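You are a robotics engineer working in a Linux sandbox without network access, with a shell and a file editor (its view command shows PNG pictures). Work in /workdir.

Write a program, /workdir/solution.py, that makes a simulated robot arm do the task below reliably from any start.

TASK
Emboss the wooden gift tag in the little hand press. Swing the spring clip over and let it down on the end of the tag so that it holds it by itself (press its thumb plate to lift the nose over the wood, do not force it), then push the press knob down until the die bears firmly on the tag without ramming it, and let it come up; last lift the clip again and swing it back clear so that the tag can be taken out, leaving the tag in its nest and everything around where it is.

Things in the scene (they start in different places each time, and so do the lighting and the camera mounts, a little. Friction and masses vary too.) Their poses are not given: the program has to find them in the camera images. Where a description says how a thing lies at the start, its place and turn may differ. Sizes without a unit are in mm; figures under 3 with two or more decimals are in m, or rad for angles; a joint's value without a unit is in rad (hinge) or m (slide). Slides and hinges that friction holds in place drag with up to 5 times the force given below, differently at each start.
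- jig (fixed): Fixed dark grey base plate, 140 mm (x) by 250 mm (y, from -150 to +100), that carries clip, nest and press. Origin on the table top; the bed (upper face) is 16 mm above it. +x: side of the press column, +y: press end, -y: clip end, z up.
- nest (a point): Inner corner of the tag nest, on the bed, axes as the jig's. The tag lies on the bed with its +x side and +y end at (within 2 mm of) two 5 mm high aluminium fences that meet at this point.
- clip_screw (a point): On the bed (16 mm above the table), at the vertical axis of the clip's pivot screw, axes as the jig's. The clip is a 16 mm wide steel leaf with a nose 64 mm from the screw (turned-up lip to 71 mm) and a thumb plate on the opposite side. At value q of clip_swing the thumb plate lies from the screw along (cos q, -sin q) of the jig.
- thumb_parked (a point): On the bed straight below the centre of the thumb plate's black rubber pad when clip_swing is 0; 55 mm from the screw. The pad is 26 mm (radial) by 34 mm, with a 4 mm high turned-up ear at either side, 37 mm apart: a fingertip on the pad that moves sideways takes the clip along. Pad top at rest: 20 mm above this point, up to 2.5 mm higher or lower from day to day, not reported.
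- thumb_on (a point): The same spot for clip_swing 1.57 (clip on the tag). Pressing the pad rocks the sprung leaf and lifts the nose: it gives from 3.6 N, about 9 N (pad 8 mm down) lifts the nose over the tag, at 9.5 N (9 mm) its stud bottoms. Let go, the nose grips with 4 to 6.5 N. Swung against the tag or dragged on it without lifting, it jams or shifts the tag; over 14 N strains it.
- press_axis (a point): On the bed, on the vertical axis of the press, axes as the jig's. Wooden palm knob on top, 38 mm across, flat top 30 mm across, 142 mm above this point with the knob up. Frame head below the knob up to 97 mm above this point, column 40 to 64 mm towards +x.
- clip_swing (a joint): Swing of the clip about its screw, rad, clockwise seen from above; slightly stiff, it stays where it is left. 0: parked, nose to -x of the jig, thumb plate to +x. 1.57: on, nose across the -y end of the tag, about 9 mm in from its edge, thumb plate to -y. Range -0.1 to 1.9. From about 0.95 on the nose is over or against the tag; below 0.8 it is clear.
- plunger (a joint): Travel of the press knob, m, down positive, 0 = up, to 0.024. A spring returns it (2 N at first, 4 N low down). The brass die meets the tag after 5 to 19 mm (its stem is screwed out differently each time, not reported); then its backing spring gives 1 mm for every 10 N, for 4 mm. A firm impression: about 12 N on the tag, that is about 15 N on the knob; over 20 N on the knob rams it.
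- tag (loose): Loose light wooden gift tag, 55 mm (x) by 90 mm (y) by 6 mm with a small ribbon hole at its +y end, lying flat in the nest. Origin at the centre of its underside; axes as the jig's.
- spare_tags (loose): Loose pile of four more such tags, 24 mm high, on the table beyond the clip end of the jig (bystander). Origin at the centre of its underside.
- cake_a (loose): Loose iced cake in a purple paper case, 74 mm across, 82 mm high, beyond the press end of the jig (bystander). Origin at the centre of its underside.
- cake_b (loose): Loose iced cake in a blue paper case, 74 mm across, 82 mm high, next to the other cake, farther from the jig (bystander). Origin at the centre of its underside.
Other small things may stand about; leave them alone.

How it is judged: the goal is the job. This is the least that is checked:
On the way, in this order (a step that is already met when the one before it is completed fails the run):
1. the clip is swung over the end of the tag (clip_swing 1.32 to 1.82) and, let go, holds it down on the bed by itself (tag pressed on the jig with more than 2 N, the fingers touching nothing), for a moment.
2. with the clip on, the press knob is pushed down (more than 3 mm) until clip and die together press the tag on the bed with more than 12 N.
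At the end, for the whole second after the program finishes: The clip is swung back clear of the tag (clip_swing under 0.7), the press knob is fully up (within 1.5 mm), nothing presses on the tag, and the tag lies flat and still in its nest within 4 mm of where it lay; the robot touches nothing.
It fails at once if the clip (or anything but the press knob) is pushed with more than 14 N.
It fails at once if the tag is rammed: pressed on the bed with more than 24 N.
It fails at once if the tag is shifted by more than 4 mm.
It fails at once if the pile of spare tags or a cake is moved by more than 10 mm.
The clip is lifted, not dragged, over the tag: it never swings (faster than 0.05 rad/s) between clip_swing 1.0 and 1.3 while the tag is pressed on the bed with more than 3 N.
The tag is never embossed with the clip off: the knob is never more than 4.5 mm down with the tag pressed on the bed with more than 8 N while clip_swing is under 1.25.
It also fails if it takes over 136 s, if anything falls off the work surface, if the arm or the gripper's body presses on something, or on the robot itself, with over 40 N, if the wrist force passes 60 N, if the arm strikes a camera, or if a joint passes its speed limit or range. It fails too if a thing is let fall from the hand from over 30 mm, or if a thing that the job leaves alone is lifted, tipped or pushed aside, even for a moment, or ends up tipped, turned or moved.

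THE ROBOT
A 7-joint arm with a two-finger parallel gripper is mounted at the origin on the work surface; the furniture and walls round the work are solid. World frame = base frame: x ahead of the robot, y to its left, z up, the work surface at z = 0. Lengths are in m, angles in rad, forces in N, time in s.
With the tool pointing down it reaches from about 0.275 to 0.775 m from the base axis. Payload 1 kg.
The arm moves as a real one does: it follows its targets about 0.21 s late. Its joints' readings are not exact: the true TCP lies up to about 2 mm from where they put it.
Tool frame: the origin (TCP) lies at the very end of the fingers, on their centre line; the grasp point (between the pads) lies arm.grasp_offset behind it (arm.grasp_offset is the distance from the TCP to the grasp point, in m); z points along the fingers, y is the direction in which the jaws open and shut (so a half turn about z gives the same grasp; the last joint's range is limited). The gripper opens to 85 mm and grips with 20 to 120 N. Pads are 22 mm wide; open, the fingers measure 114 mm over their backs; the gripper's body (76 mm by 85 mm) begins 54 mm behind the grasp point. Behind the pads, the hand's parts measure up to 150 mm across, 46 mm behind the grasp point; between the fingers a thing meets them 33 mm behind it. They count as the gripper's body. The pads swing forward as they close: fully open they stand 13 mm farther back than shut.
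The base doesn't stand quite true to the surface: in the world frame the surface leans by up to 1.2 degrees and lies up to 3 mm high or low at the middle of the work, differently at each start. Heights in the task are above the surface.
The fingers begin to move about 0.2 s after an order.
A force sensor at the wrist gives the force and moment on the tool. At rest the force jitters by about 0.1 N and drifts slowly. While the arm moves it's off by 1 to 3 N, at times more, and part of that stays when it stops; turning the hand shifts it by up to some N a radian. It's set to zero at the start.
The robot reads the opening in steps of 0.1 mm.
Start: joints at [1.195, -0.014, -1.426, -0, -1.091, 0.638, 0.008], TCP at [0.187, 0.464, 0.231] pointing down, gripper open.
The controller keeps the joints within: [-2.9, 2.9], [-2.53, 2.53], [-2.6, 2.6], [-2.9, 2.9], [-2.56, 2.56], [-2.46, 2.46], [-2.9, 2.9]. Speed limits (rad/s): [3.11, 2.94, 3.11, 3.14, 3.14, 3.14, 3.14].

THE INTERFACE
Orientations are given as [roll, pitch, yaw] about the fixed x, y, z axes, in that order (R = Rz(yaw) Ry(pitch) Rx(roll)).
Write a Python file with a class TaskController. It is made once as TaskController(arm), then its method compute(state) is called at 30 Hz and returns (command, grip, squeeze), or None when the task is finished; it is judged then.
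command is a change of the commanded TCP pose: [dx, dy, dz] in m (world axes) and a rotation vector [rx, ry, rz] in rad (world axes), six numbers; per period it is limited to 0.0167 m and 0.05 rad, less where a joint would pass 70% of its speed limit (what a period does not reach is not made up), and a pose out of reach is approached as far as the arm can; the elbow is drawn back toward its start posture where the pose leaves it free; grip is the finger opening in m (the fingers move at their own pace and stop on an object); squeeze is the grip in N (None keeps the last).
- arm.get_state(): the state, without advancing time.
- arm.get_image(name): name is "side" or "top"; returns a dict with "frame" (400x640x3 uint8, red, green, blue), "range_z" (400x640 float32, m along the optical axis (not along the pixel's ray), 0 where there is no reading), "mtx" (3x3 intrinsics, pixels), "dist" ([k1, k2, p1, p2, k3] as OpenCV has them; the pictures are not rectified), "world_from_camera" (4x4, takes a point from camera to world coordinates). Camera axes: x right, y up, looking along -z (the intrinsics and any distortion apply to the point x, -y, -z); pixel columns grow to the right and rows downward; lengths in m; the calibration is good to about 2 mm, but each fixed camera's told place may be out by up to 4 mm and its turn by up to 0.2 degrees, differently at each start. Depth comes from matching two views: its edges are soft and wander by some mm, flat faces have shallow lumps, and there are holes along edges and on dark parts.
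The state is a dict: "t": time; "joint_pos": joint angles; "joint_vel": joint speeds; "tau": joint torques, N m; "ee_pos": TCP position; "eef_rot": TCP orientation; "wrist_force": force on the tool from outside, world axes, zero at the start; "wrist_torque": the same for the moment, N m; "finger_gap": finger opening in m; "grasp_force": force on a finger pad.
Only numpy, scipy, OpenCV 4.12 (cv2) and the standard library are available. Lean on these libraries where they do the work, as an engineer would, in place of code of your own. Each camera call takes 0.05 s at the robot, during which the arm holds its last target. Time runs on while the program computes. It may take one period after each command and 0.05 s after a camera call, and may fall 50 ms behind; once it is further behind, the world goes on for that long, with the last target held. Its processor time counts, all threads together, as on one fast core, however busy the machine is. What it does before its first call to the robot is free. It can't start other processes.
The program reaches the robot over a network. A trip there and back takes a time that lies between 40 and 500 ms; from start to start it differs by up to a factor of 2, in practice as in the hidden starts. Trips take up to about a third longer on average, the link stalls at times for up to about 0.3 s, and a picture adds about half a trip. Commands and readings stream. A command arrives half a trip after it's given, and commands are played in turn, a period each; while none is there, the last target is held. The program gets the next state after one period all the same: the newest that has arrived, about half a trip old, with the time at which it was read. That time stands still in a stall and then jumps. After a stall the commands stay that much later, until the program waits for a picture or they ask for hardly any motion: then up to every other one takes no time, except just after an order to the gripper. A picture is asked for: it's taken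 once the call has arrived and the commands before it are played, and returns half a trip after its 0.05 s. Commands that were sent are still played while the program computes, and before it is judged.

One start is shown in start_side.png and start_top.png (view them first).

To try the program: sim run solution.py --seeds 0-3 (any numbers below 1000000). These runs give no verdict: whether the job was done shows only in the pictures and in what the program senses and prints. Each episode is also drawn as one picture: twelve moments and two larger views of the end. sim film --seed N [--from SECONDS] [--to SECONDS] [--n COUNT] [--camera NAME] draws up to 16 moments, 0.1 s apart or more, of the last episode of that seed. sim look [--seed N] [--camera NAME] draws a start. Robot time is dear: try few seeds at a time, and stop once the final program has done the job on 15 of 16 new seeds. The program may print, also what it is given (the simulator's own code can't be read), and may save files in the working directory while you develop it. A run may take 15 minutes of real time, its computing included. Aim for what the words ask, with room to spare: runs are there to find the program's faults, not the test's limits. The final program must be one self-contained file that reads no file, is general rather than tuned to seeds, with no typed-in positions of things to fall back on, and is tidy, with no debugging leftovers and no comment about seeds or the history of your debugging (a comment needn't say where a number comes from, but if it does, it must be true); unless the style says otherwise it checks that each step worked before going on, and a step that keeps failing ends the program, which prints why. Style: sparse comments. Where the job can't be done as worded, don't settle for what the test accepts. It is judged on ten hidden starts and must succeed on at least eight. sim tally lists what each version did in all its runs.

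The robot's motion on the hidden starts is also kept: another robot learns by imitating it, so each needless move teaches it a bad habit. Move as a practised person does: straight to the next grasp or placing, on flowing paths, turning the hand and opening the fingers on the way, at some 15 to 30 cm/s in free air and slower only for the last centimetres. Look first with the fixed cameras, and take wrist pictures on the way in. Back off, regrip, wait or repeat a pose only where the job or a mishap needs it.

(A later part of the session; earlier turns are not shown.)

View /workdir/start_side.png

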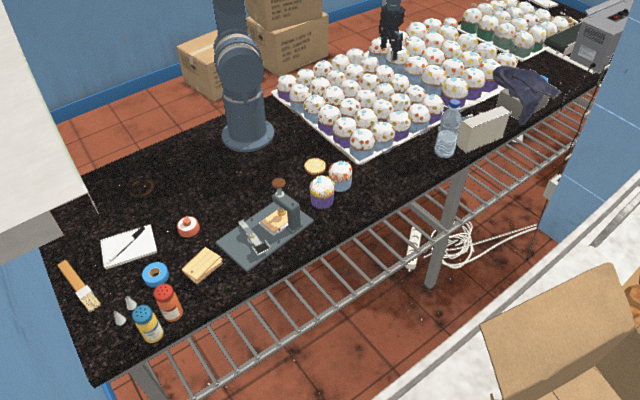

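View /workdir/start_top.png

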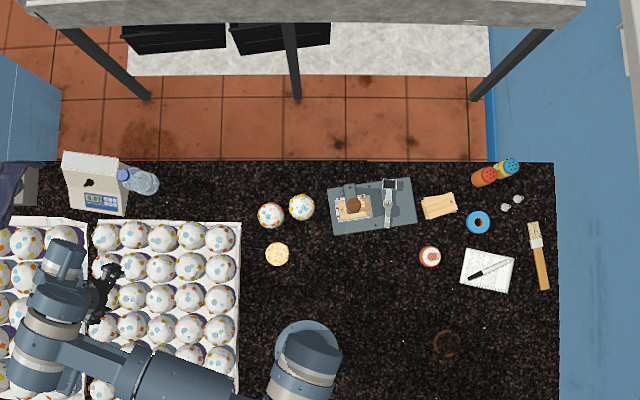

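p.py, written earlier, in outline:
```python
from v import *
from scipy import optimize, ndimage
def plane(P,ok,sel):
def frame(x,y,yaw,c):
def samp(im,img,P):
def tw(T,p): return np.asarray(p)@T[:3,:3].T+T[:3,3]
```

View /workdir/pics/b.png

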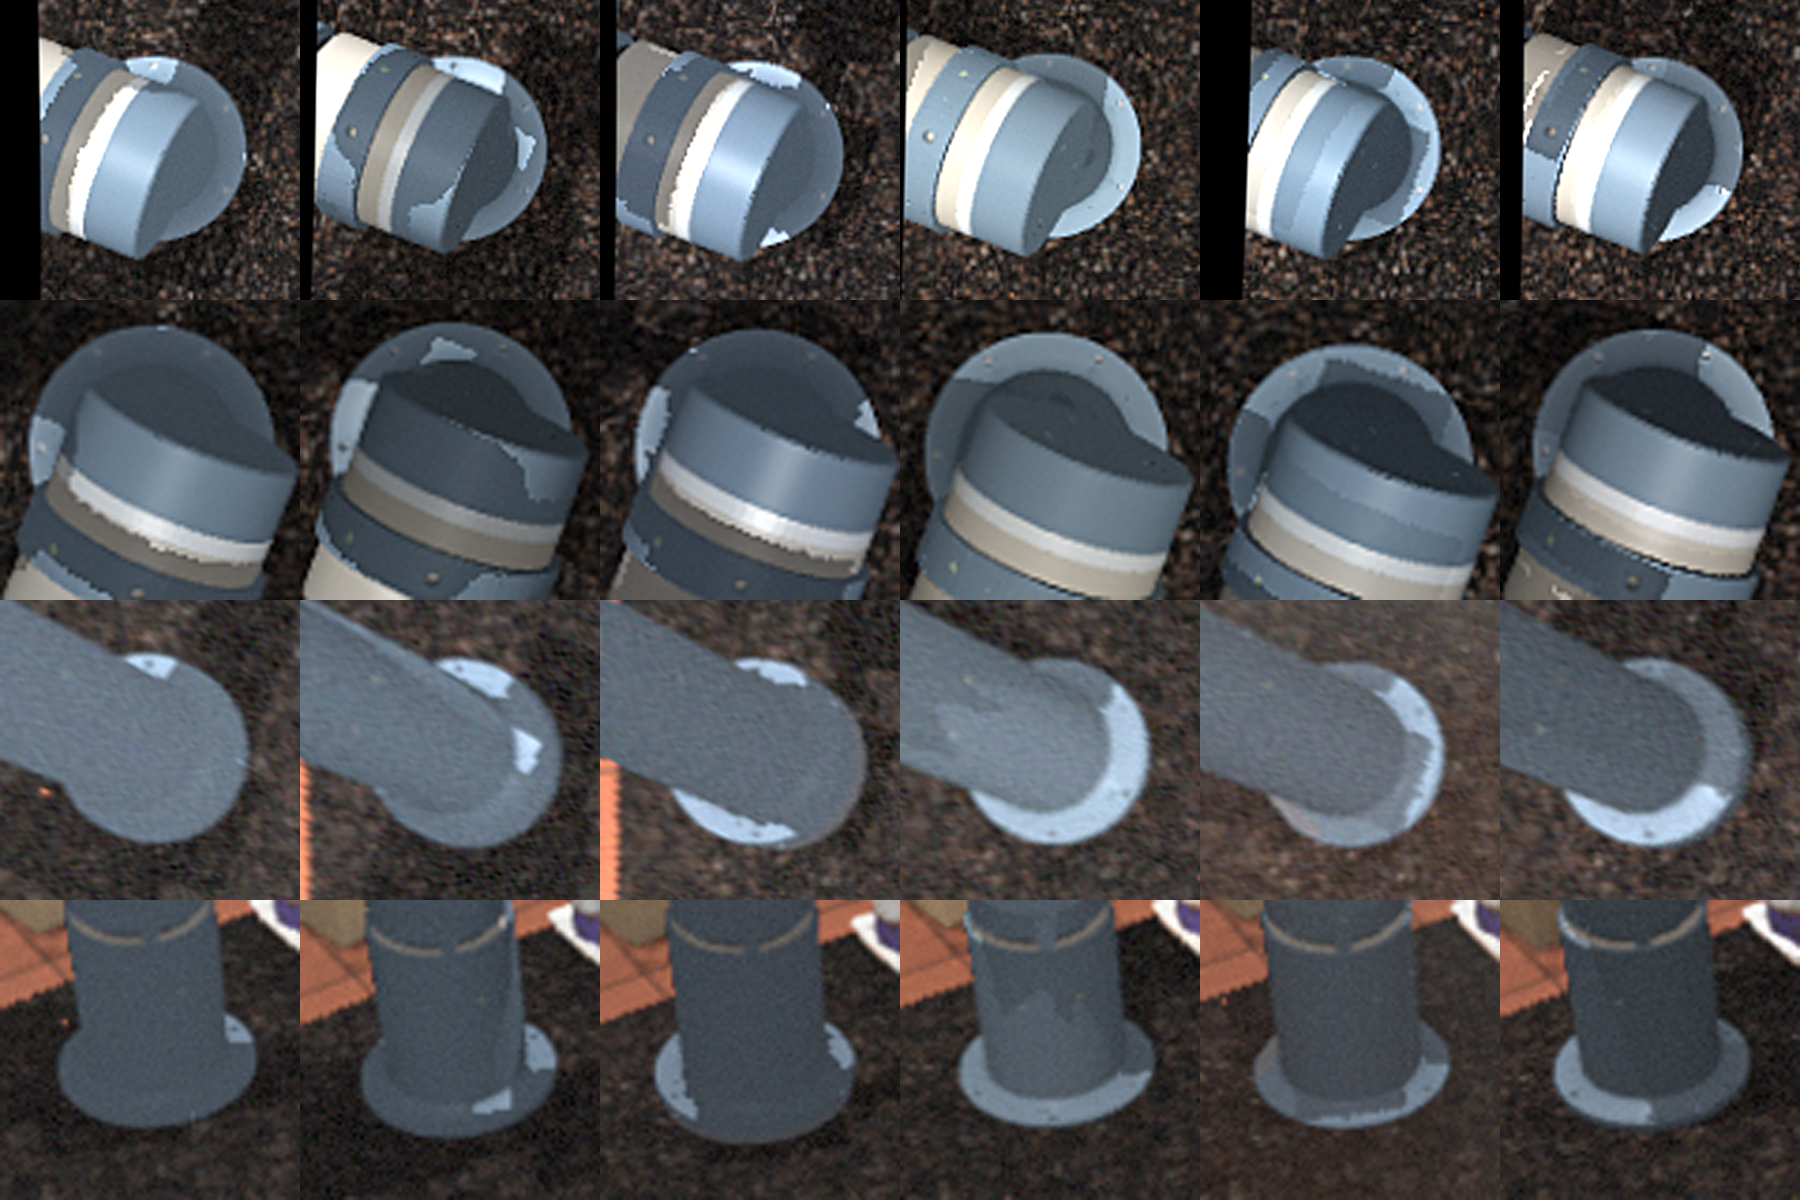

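```bash
cd /workdir; cat > b2.py <<'E'
from p import *
def circ(im,c,R,h,ang,G,span=.012,fitR=True):
    c=np.array(c,float);N=np.c_[np.cos(ang),np.sin(ang)];o=np.arange(-span,span,.0005)
    for it in range(3):
        Q=c+N[:,None]*(R+o)[:,None];Q=np.dstack([Q,np.full(Q.shape[:2],h)])
        gr=-ndimage.gaussian_filter1d(samp(im,G,Q),3,axis=1,order=1);off=o[gr.argmax(1)]
        A=np.c_[N,np.ones(len(N))*fitR]
        r=optimize.least_squares(lambda v:A@v-off,[0,0,0],loss='cauchy',f_scale=.001).x
        c+=r[:2];R+=r[2]
    return c,R,np.median(abs(A@r-off))
def ray(im,uv):
    n=cv2.undistortPoints(np.float32([[uv]]),im['mtx'],im['dist']).ravel();T=im['world_from_camera']
    d=T[:3,:3]@[n[0],-n[1],-1];return T[:3,3],d/np.linalg.norm(d)
for f in sorted(glob.glob('data/c*.pkl')):
    d=pickle.load(open(f,'rb'));rays=[];cs=[]
    for n in('top','side'):
        im=d[n][0];g=im['frame'].astype(float)
        G=np.clip(g[...,2]-.5*g[...,0],0,35)
        G=np.log(g[...,2]+10)
        c,R,e=circ(im,[0,0],.092,.008,np.radians(np.linspace(-80,100,60) if n=='top' else np.linspace(-150,90,60)),G)
        P=cloud(im);ok=im['range_z']>0
        m=ok&(abs(P[...,2]-.15)<.03)&(g[...,0]>1.5*g[...,2])&(abs(P[...,0]-.45)<.1)&(abs(P[...,1]+.05)<.15)
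        L,k=ndimage.label(m);l=np.argmax(np.bincount(L.ravel())[1:])+1
        k0=np.median(P[L==l],0)
        G2=g[...,0]-g[...,2]
        uv=proj(im,k0)[0].round().astype(int); w=((g[...,0]>1.45*g[...,2])&(g[...,0]>1.3*g[...,1])&(g[...,0]>60))[uv[1]-11:uv[1]+12,uv[0]-11:uv[0]+12]
        w=ndimage.binary_opening(w,np.ones((3,3)))
        cm=np.array(ndimage.center_of_mass(w))[::-1]+uv-11
        rays.append(ray(im,cm));cs.append(c)
        print(f[5:7],n,'base',np.round(c*1000,1),round(R*1000,1),round(e*1000,2),w.sum(),end=' | ')
    (a,u),(b,v)=rays;nn=np.cross(u,v);nn/=np.linalg.norm(nn)
    a2=a-np.r_[cs[0],0];b2=b-np.r_[cs[1],0]
    t=np.linalg.lstsq(np.c_[u,-v],b2-a2,rcond=None)[0]
    print('miss raw %.1f corr %.1f'%((b-a)@nn*1000,(b2-a2)@nn*1000),np.round((a2+u*t[0])*1000,1))
E
python3 b2.py
```

```text
c0 top base [3.  1.6] 93.4 0.44 155 | c0 side base [2.  0.2] 94.2 1.0 118 | miss raw -0.0 corr 1.6 [428.4 -26.5 161. ]
c1 top base [2.7 1.7] 93.7 0.46 148 | c1 side base [15.  -3.6] 94.8 1.29 108 | miss raw 0.4 corr -1.2 [432.7 -39.7 161.6]
c2 top base [-0.6 -3.5] 93.7 0.1 148 | c2 side base [14.1 -4.2] 95.0 1.34 144 | miss raw 4.5 corr -2.2 [ 438.  -136.8  165.1]
c3 top base [-2.2  5.1] 92.9 0.42 155 | c3 side base [ 2.2 -0.2] 94.3 0.75 107 | miss raw -0.9 corr 1.3 [450.2 -15.2 152.1]
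c4 top base [-2.3  2.9] 92.4 0.44 150 | c4 side base [-1.1 -3.8] 93.1 0.58 119 | miss raw -1.0 corr 4.0 [ 4.779e+02 -1.000e-01  1.564e+02]
c5 top base [-0.3  1.3] 93.3 0.47 146 | c5 side base [-3.  -0.8] 94.4 0.94 107 | miss raw -2.8 corr 0.4 [447.1 -44.4 151.6]
```

```bash
cd /workdir; mkdir -p logs; cat > vis.py <<'E'
import cv2
import numpy as np
from scipy import ndimage, optimize
from scipy.spatial.transform import Rotation

# Jig frame, m.
BED = 0.016
PLATE_HALF = np.array([0.070, 0.125])
PLATE_CENTRE = np.array([0.0, -0.025])
SCREW = np.array([0.0, -0.070])
PRESS = np.array([0.0, 0.040])
KNOB_TOP = BED + 0.142
PAD_TOP = BED + 0.020
PAD_RADIUS = 0.055


class Failure(Exception):
    pass


class Frame:
    """Pose of the jig on a table that leans by `slope`."""

    def __init__(self, origin, yaw, slope):
        self.origin, self.yaw, self.slope = np.array(origin, float), yaw, slope
        up = np.array([-slope[0], -slope[1], 1.0])
        ahead = np.array([np.cos(yaw), np.sin(yaw), slope @ [np.cos(yaw), np.sin(yaw)]])
        axes = np.c_[ahead, np.cross(up, ahead), up]
        self.axes = axes / np.linalg.norm(axes, axis=0)

    def to_world(self, p):
        return np.asarray(p) @ self.axes.T + self.origin

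    def to_local(self, p):
        return (np.asarray(p) - self.origin) @ self.axes


def at_height(xy, z):
    xy = np.asarray(xy, float)
    return np.concatenate([xy, np.full(xy.shape[:-1] + (1,), z)], -1)


def clip_point(q, radial, across=0.0):
    c, s = np.cos(q), np.sin(q)
    return SCREW + np.stack([radial * c + across * s, across * c - radial * s], -1)


class View:
    def __init__(self, image):
        self.rgb = image["frame"].astype(np.float32)
        self.depth = image["range_z"]
        self.mtx, self.dist = image["mtx"], image["dist"]
        self.eye = image["world_from_camera"][:3, 3]
        self.axes = image["world_from_camera"][:3, :3] * [1, -1, -1]

    def cloud(self):
        v, u = np.nonzero(self.depth > 0)
        rays = cv2.undistortPoints(np.c_[u, v].astype(np.float32)[:, None], self.mtx, self.dist)[:, 0]
        return (at_height(rays, 1.0) * self.depth[v, u, None]) @ self.axes.T + self.eye, self.rgb[v, u]

    def sample(self, points):
        local = (points.reshape(-1, 3) - self.eye) @ self.axes
        uv = cv2.projectPoints(local, np.zeros(3), np.zeros(3), self.mtx, self.dist)[0][:, 0]
        colour = [ndimage.map_coordinates(self.rgb[..., k], uv[:, ::-1].T, order=1) for k in range(3)]
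        return np.stack(colour, -1).reshape(points.shape)


def fit_table(points):
    x, y, z = points.T
    near = points[(abs(z) < 0.03) & (x > 0.15) & (np.hypot(x, y) < 0.75)][::3]
    design = at_height(near[:, :2], 1.0)
    plane = np.array([0, 0, np.median(near[:, 2])])
    for tolerance in (0.015, 0.008, 0.005, 0.004, 0.004):
        keep = abs(near[:, 2] - design @ plane) < tolerance
        plane = np.linalg.lstsq(design[keep], near[keep, 2], rcond=None)[0]
    return plane


def find_plate(points, colours, plane):
    """Rough origin and yaw of the jig: a plate-sized slab with a knob standing over one end."""
    height = points[:, 2] - at_height(points[:, :2], 1.0) @ plane
    reach = np.hypot(points[:, 0], points[:, 1])
    inside = (reach > 0.2) & (reach < 0.85)
    slab = points[inside & (height > 0.008) & (height < 0.026) & (colours[:, 2] > 0.9 * colours[:, 0])
                  & (colours[:, 1] > 45), :2]
    knob = points[inside & (abs(height - KNOB_TOP) < 0.015) & (colours[:, 0] > 1.3 * colours[:, 2]), :2]
    cell = 0.004
    index = ((slab + 0.9) / cell).astype(int)
    grid = np.zeros((450, 450), np.uint8)
    grid[tuple(index.T)] = 1
    grid = cv2.morphologyEx(grid, cv2.MORPH_CLOSE, np.ones((3, 3)))
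    grid = cv2.morphologyEx(grid, cv2.MORPH_OPEN, np.ones((3, 3)))
    labels = ndimage.label(cv2.dilate(grid, np.ones((7, 7))))[0] * grid
    owner = labels[tuple(index.T)]
    for label in np.argsort(-np.bincount(owner))[:8]:
        if label == 0 or (owner == label).sum() < 500:
            continue
        centre, size, angle = cv2.minAreaRect(slab[owner == label].astype(np.float32))
        if abs(np.sort(size) - 2 * PLATE_HALF).max() > 0.03:
            continue
        for yaw in np.radians(angle + (0 if size[0] < size[1] else 90) + np.array([0, 180])):
            along = np.array([-np.sin(yaw), np.cos(yaw)])
            origin = centre - PLATE_CENTRE[1] * along
            if (np.linalg.norm(knob - origin - PRESS[1] * along, axis=1) < 0.03).sum() > 30:
                return origin, np.arctan2(np.sin(yaw), np.cos(yaw))
    raise Failure("the jig is not to be seen")


def fit_outline(view, jig):
    """Slide and turn the jig until the outline of its bed lies on the edges in the picture."""
    normal = np.repeat([[0, 1], [0, -1], [1, 0], [-1, 0]], 40, 0)
    spread = np.tile(np.linspace(-0.92, 0.92, 40), 4)[:, None]
    edge = PLATE_CENTRE + (normal + spread * normal[:, ::-1]) * PLATE_HALF
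    design = np.c_[normal, edge[:, 0] * normal[:, 1] - edge[:, 1] * normal[:, 0]]
    steps = np.arange(-0.012, 0.0121, 0.0005)
    for _ in range(3):
        across = at_height(edge[:, None] + normal[:, None] * steps[:, None], BED)
        blue = view.sample(jig.to_world(across))[..., 2]
        offset = steps[ndimage.gaussian_filter1d(blue, 3, axis=1, order=1).argmin(1)]
        dx, dy, turn = optimize.least_squares(lambda v: design @ v - offset, np.zeros(3),
                                              loss="cauchy", f_scale=0.001).x
        jig = Frame(jig.to_world([dx, dy, 0]), jig.yaw + turn, jig.slope)
    return jig


def clip_swing(view, jig):
    """Swing at which a bright leaf and a black pad fit the picture best, and their contrast."""
    q = np.arange(-0.2, 2.0, 0.01)[:, None]

    def brightness(radial, across):
        r, a = (g.ravel() for g in np.meshgrid(radial, across))
        return view.sample(jig.to_world(at_height(clip_point(q, r, a), PAD_TOP - 0.002))).min(-1).mean(1)

    leaf = brightness(np.r_[-0.05:-0.019:0.01, 0.02:0.036:0.005], [-0.006, 0, 0.006])
    pad = brightness([0.048, 0.055, 0.062], np.linspace(-0.015, 0.015, 7))
    contrast = ndimage.gaussian_filter1d((leaf - pad) / leaf.max(), 2)
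    return q[contrast.argmax(), 0], contrast.max()
E
cat > t.py <<'E'
from vis import *
import pickle,glob,time
for f in sorted(glob.glob('data/c*.pkl')):
    d=pickle.load(open(f,'rb'));t=time.process_time()
    top,side=View(d['top'][0]),View(d['side'][0])
    P,C=top.cloud();pl=fit_table(P);pl2=fit_table(side.cloud()[0])
    o,yaw=find_plate(P,C,pl);sl=(pl+pl2)[:2]/2
    j=fit_outline(top,Frame([*o,0],yaw,sl));j2=fit_outline(side,j)
    print(f,np.round(o*1000),np.round(j.origin*1000,1),round(j.yaw,3),np.round(j2.origin*1000,1),round(j2.yaw,3),np.round(clip_swing(top,j),2),np.round(clip_swing(side,j2),2),round(time.process_time()-t,2))
E
python3 t.py
cat vis.py > probe.py; cat >> probe.py <<'E'
import pickle,os
DT=1/30
class TaskController:
    def __init__(s,arm):
        s.arm=arm; s.log=[]; s.ph='init'; s.imgs={}
        s.imgs['top']=arm.get_image('top');s.imgs['side']=arm.get_image('side')
        top,side=View(s.imgs['top']),View(s.imgs['side'])
        P,C=top.cloud();pl=fit_table(P);pl2=fit_table(side.cloud()[0])
        o,yaw=find_plate(P,C,pl);sl=(pl+pl2)[:2]/2
        s.jig=fit_outline(top,Frame([*o,0],yaw,sl));s.q0=clip_swing(top,s.jig)[0]
        s.st=arm.get_state();s.p=s.st['ee_pos'].copy();s.yaw=s.st['eef_rot'][2];s.g=s.run()
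    def compute(s,st):
        s.st=st
        r=next(s.g,None)
        if r is None:
            pickle.dump(dict(log=s.log,imgs=s.imgs,o=s.jig.origin,yaw=s.jig.yaw,sl=s.jig.slope,q0=s.q0),open('logs/p%d.pkl'%len(os.listdir('logs')),'wb'));return None
        p,y=r;c=np.r_[p-s.p,0,0,y-s.yaw];s.p=np.array(p);s.yaw=y
        s.log.append(dict(st,ph=s.ph,cp=s.p.copy(),cy=y))
        return c,0.0,60
    def line(s,p,y,T):
        p0,y0=s.p.copy(),s.yaw;n=int(T*30)
        for i in range(1,n+1):
            u=i/n;u=u*u*(3-2*u);yield p0+(p-p0)*u,y0+(y-y0)*u
    def wait(s,T):
        for i in range(int(T*30)): yield s.p,s.yaw
    def down(s,v,F,maxd):
        f0=s.st['wrist_force'][2];z0=s.p[2]
        while s.st['wrist_force'][2]-f0<F and z0-s.p[2]<maxd: yield s.p-[0,0,v*DT],s.yaw
    def run(s):
        J=s.jig;R=.058
        W=lambda q,z:J.to_world(at_height(clip_point(q,R),z));Y=lambda q:J.yaw+np.pi/2-q
        s.ph='go';yield from s.line(W(s.q0,.22),Y(s.q0),3.5)
        yield from s.line(W(s.q0,PAD_TOP+.010),Y(s.q0),1.5)
        s.ph='hover';yield from s.wait(1.5)
        s.imgs['h']=s.arm.get_image('side');s.imgs['ht']=s.arm.get_image('top')
        s.ph='down1';yield from s.down(.005,2.5,.02)
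        s.ph='w';yield from s.wait(1)
        s.ph='down2';yield from s.down(.0015,100,0)
        f0=np.mean([l['wrist_force'][2] for l in s.log if l['ph']=='hover'][-10:])
        yield from s.down(.001,f0+11-s.st['wrist_force'][2],.012)
        s.ph='w2';yield from s.wait(1)
        z=J.to_local(s.p)[2]
        s.ph='swing'
        for u in np.linspace(0,1,120):
            q=s.q0+(1.57-s.q0)*u*u*(3-2*u);yield W(q,z),Y(q)
        s.ph='w3';yield from s.wait(1.5)
        s.ph='up';yield from s.line(W(q,z+.02),s.yaw,3)
        s.ph='w4';yield from s.wait(1)
        s.ph='go2';yield from s.line(W(q,.19),s.yaw,1.2)
        yield from s.line(J.to_world([*PRESS,.19]),s.yaw,1)
        yield from s.line(J.to_world([*PRESS,KNOB_TOP+.008]),s.yaw,.6)
        s.ph='hover2';yield from s.wait(1.5)
        s.imgs['k']=s.arm.get_image('side')
        s.ph='knob';yield from s.down(.0015,12,.04)
        s.ph='w5';yield from s.wait(1.5)
        s.ph='up2';yield from s.line(J.to_world([*PRESS,.18]),s.yaw,2)
        yield from s.wait(1)
E
sim run probe.py --seeds 0-1
```

```text
data/c0_887.pkl [421. -62.] [422.8 -62.1  -0. ] -0.23 [422.1 -61.2   0. ] -0.227 [0.25 0.73] [0.24 0.56] 0.62
data/c1_903.pkl [434. -76.] [435.9 -74.7   0. ] -0.036 [443.6 -77.3   0. ] -0.041 [0.04 0.74] [0.   0.62] 0.6
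data/c2_906.pkl [ 441. -178.] [ 442.9 -180.9    0. ] 0.002 [ 4.519e+02 -1.803e+02  2.000e-01] -0.004 [0.01 0.7 ] [-0.01  0.56] 0.6
data/c3_905.pkl [446. -50.] [446.  -49.9  -0. ] 0.012 [ 4.556e+02 -5.740e+01 -2.000e-01] 0.005 [0.06 0.73] [0.02 0.51] 0.6
data/c4_907.pkl [468. -37.] [469.2 -37.2  -0. ] -0.123 [ 4.743e+02 -4.130e+01 -1.000e-01] -0.123 [0.12 0.76] [0.09 0.55] 0.59
data/c5_936.pkl [448. -81.] [447.1 -81.3  -0. ] 0.002 [ 4.505e+02 -8.420e+01 -1.000e-01] -0.0 [0.3  0.72] [0.28 0.6 ] 0.56
seed 0: ran (54.63 s, 0.07 s of it while the program computed)
  peaks (forces smoothed over 0.04 s; joint_speed as a share of its limit): {'wrist_N': 28.36, 'joint_speed': 0.26}
seed 1: ran (59.5 s, 0.06 s of it while the program computed)
  peaks (forces smoothed over 0.04 s; joint_speed as a share of its limit): {'wrist_N': 29.78, 'joint_speed': 0.27}
seed 0 drawn, picture: /workdir/pics/film_8_0.png
seed 1 drawn, picture: /workdir/pics/film_8_1.png
2 run
```

```bash
cd /workdir; cat > pl.py <<'E'
import pickle,sys,numpy as np,cv2
from vis import *
def plot(series,W=1800,H=170):
    out=[]
    for name,t,ys in series:
        I=np.full((H,W,3),255,np.uint8);lo=min(np.min(y) for y in ys);hi=max(np.max(y) for y in ys)+1e-9
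        X=lambda a:(a-t[0])/(t[-1]-t[0])*(W-60)+50;Yf=lambda a:H-8-(a-lo)/(hi-lo)*(H-16)
        st=10**np.floor(np.log10((hi-lo)/2));st*=[1,2,5][int((hi-lo)/st>8)+int((hi-lo)/st>16)]
        for v in np.arange(np.ceil(lo/st)*st,hi,st):
            cv2.line(I,(50,int(Yf(v))),(W,int(Yf(v))),(225,)*3);cv2.putText(I,'%g'%round(v,4),(2,int(Yf(v))+4),0,.4,(0,0,0))
        for v in np.arange(np.ceil(t[0]),t[-1]):
            cv2.line(I,(int(X(v)),0),(int(X(v)),H),(235,)*3);cv2.putText(I,'%d'%v,(int(X(v)),H-2),0,.33,(90,)*3)
        for y,c in zip(ys,[(255,0,0),(0,0,255),(0,150,0),(0,0,0)]): cv2.polylines(I,[np.c_[X(t),Yf(y)].astype(np.int32)],False,c,1,cv2.LINE_AA)
        cv2.putText(I,name,(60,14),0,.5,(0,0,0));I[-1]=0;out.append(I)
    return np.vstack(out)
if __name__=='__main__':
  ims=[]
  for f in sys.argv[1:]:
    d=pickle.load(open(f,'rb'));L=d['log'];J=Frame(d['o'],d['yaw'],d['sl'])
    A=lambda k:np.array([l[k] for l in L]);t=A('t');p=J.to_local(A('ee_pos'));c=J.to_local(A('cp'));F=A('wrist_force')@J.axes
    rel=p[:,:2]-SCREW;q=np.arctan2(-rel[:,1],rel[:,0]);er=np.c_[np.cos(q),-np.sin(q)];et=np.c_[-np.sin(q),-np.cos(q)]
    zz=lambda z:np.clip(np.where(z>.1,z-KNOB_TOP,z-PAD_TOP)*1000,-30,12)
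    ims.append(plot([(f+' z meas/cmd',t,[zz(p[:,2]),zz(c[:,2])]),('Fz',t,[F[:,2]]),('Fr Ft',t,[(F[:,:2]*er).sum(1),(F[:,:2]*et).sum(1)])],H=200))
  cv2.imwrite('pics/pl.png',np.vstack(ims))
E
python3 pl.py logs/p0.pkl logs/p1.pkl
```

View /workdir/pics/pl.png

View /workdir/pics/film_8_0.png

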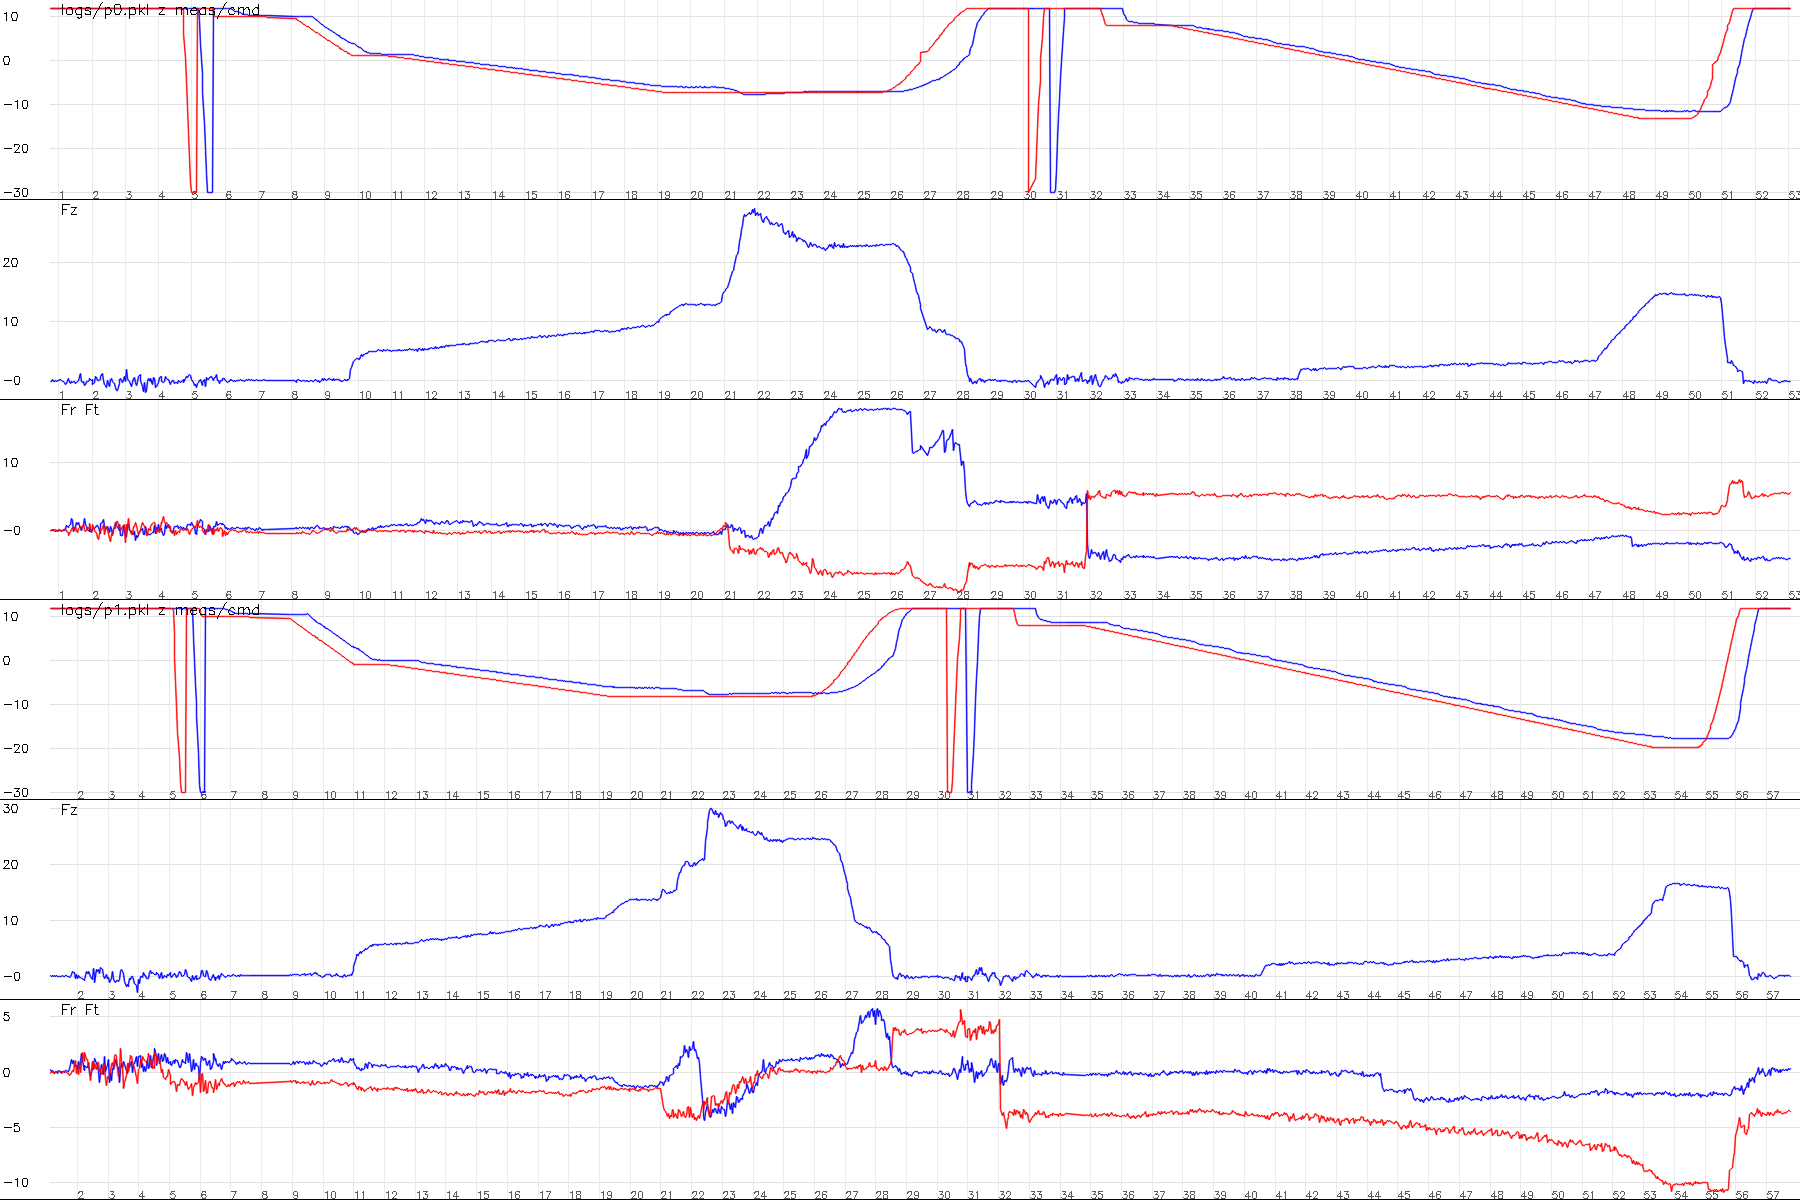

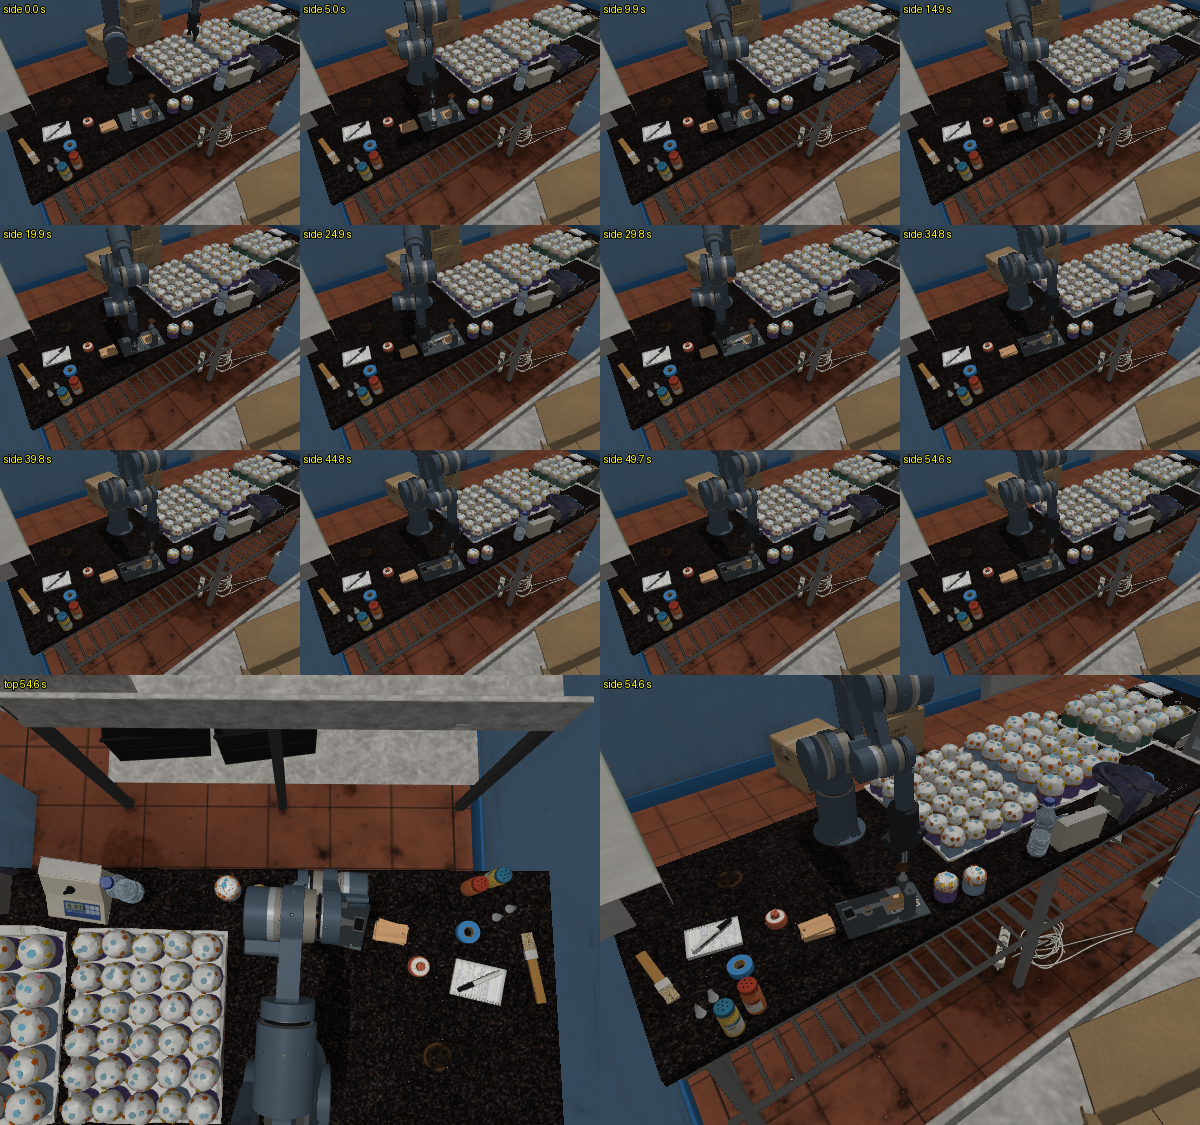

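```bash
cd /workdir; cat > pl2.py <<'E'
from pl import *
f=sys.argv[1];t0,t1=map(float,sys.argv[2:4])
d=pickle.load(open(f,'rb'));L=[l for l in d['log'] if t0<l['t']<t1];J=Frame(d['o'],d['yaw'],d['sl'])
A=lambda k:np.array([l[k] for l in L]);t=A('t');p=J.to_local(A('ee_pos'));c=J.to_local(A('cp'));F=A('wrist_force')@J.axes
rel=p[:,:2]-SCREW;q=np.arctan2(-rel[:,1],rel[:,0]);er=np.c_[np.cos(q),-np.sin(q)];et=np.c_[-np.sin(q),-np.cos(q)]
rc=c[:,:2]-SCREW
zz=lambda z:np.where(z>.1,z-KNOB_TOP,z-PAD_TOP)*1000
jp=A('joint_pos');print(jp[0].round(2),jp[-1].round(2))
M=A('wrist_torque')@J.axes
cv2.imwrite('pics/pl.png',plot([('z',t,[zz(p[:,2]),zz(c[:,2])]),('Fz',t,[F[:,2]]),('Fr Ft',t,[(F[:,:2]*er).sum(1),(F[:,:2]*et).sum(1)]),('Mr Mt',t,[(M[:,:2]*er).sum(1),(M[:,:2]*et).sum(1)]),('r',t,[np.hypot(*rel.T)*1000,np.hypot(*rc.T)*1000]),('q',t,[q,np.arctan2(-rc[:,1],rc[:,0])]),('j1-4',t,list((jp-jp[0]).T[:4])),('j5-6',t,list((jp-jp[0]).T[4:6]))],H=160))
E
python3 pl2.py logs/p0.pkl 17 28.5; cp pics/pl.png pics/pla.png;python3 pl2.py logs/p1.pkl 17 28.5
python3 - <<'E'
import pickle,numpy as np
for k in (0,1):
  d=pickle.load(open(f'logs/p{k}.pkl','rb'));L=d['log']
  for i in range(1,len(L)):
    if L[i]['ph']!=L[i-1]['ph']:
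      l=L[i-1];print(l['ph'],l['t'],((l['ee_pos']-l['cp'])*1000).round(2),l['wrist_force'].round(1),l['wrist_torque'].round(2),l['eef_rot'].round(3),round(l['cy'],3),l['finger_gap'],l['grasp_force'])
E
```

View /workdir/pics/pla.png

View /workdir/pics/pl.png

```text
[-0.32  0.08 -1.76  0.   -0.95  0.35 -1.41] [-0.43 -0.08 -1.89 -0.   -1.02  0.31 -0.21]
[-0.23  0.18 -1.65  0.   -0.92  0.39 -1.75] [-0.37  0.07 -1.76 -0.   -0.96  0.35 -0.38]
go 5.7 [-0.26 -1.23 43.92] [ 0.5 -0.3  0.4] [-0.01 -0.03 -0.  ] [-3.141  0.     1.089] 1.09 0.0 0.0
hover 7.2 [0.22 0.03 0.21] [ 0.3  0.3 -0. ] [ 0.01 -0.02 -0.01] [ 3.141 -0.     1.09 ] 1.09 0.0 0.0
down1 9.7917 [0.04 0.09 2.84] [-0.  -0.1  2.2] [ 0.02  0.03 -0.  ] [-3.141 -0.     1.09 ] 1.09 0.0 1.089464619581122
w 10.8 [0.18 0.04 0.27] [ 0.5 -0.2  5. ] [-0.02 -0.02 -0.  ] [ 3.141 -0.     1.09 ] 1.09 -0.0 2.461513656307943
down2 19.1917 [ 0.33 -0.03  1.41] [ 0.1  0.4 10.9] [ 0.13  0.1  -0.  ] [ 3.141 -0.     1.09 ] 1.09 -0.0 5.33411372336559
w2 20.1917 [0.35 0.   1.16] [ 0.   0.6 12.9] [ 0.16  0.16 -0.01] [ 3.141 -0.     1.091] 1.09 -0.0 6.230350976111367
swing 24.1917 [ 8.73 -3.42  0.14] [  4.9 -17.4  22.4] [-2.51 -0.31  0.04] [ 3.135 -0.01  -0.166] -0.23 -0.0 12.18213634332642
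w3 25.6917 [ 4.96 -3.08  0.09] [  3.8 -18.8  22.8] [-2.78 -0.13  0.04] [ 3.135 -0.01  -0.225] -0.23 -0.0 12.454473618417978
up 28.7 [-0.19  0.18 -3.05] [ 4.4 -5.   0.2] [-0.17 -0.15 -0.05] [ 3.141e+00  1.000e-03 -2.290e-01] -0.23 0.0 0.0
w4 29.6833 [0.02 0.06 0.24] [ 4.1 -5.2 -0.3] [-0.19 -0.15 -0.06] [ 3.142  0.    -0.23 ] -0.23 0.0 0.0
go2 32.4917 [-1.95 -4.38 25.86] [ 4.5 -3.9  0.6] [-0.15 -0.15 -0.06] [-3.141e+00 -2.000e-03 -2.270e-01] -0.23 0.0 0.0
hover2 33.9917 [0.07 0.06 0.25] [ 4.4 -5.3  0. ] [-0.18 -0.15 -0.06] [-3.142 -0.    -0.23 ] -0.23 0.0 0.0
knob 48.55 [0.11 0.14 2.03] [ 2.5 -3.  11.9] [ 0.29  0.18 -0.06] [-3.141e+00 -1.000e-03 -2.300e-01] -0.23 0.0 5.829646683996543
w5 50.0583 [0.11 0.16 1.66] [ 1.8 -2.5 14.5] [ 0.33  0.3  -0.05] [-3.141e+00 -1.000e-03 -2.300e-01] -0.23 0.0 7.087101673678262
go 6.075 [ 1.28  0.32 68.21] [1.3 0.  1.1] [ 0.01 -0.01 -0.01] [-3.141 -0.     1.523] 1.523 0.0 0.0
hover 7.575 [0.12 0.34 0.62] [0.9 0.8 0.2] [ 0.01 -0.01 -0.01] [ 3.142 -0.     1.523] 1.523 0.0 0.0
down1 11.0 [0.16 0.31 3.86] [1.  0.9 1.7] [ 0.02  0.02 -0.01] [ 3.142 -0.     1.523] 1.523 0.0 0.84467033133933
w 12.0083 [0.46 0.27 0.93] [0.7 1.4 5.8] [ 0.14  0.09 -0.02] [3.141 0.    1.523] 1.523 -0.0 2.8681467793649063
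down2 19.3417 [0.57 0.23 2.2 ] [-0.4  1.6 11.1] [ 0.16  0.31 -0.01] [3.141 0.    1.523] 1.523 0.0 5.279984045773745
w2 20.3417 [0.57 0.19 1.9 ] [-1.   1.7 13.8] [ 0.2   0.44 -0.02] [3.141 0.    1.523] 1.523 0.0 6.537512184586376
swing 24.3417 [11.68 -1.25  0.55] [ 0.9 -1.  25. ] [ 0.16 -0.7  -0.05] [ 3.137 -0.009  0.121] 0.013 -0.0 12.238441156223416
w3 25.8417 [ 5.64 -1.88  0.7 ] [ 0.5 -1.3 24.5] [-0.16 -0.72 -0.05] [ 3.137 -0.01   0.015] 0.013 -0.0 12.206162712536752
up 28.8333 [-0.47 -0.03 -3.17] [-3.6  0.2  0. ] [ 0.    0.02 -0.02] [-3.142e+00  1.000e-03  1.300e-02] 0.013 0.0 0.0
w4 29.8417 [-0.08 -0.17  0.58] [-3.8 -0.2 -0. ] [-0.    0.01 -0.01] [3.141 0.    0.012] 0.013 0.0 0.0
go2 32.6333 [ 0.89 -3.63 25.98] [-3.7  0.3 -0.1] [ 0.03  0.01 -0.02] [ 3.141e+00 -1.000e-03  1.700e-02] 0.013 0.0 0.0
hover2 34.1333 [0.12 0.46 0.68] [-3.9 -0.2  0.1] [-0.01  0.01 -0.02] [-3.141 -0.     0.013] 0.013 0.0 0.0
knob 53.2583 [0.11 0.28 2.59] [-8.7 -2.  11.9] [-0.38  1.03 -0.02] [-3.142 -0.     0.013] 0.013 -0.0 5.749774541400257
w5 54.775 [0.07 0.31 2.01] [-9.8 -2.  16.4] [-0.38  1.22 -0.02] [-3.142 -0.     0.013] 0.013 0.0 7.9226253350498155
```

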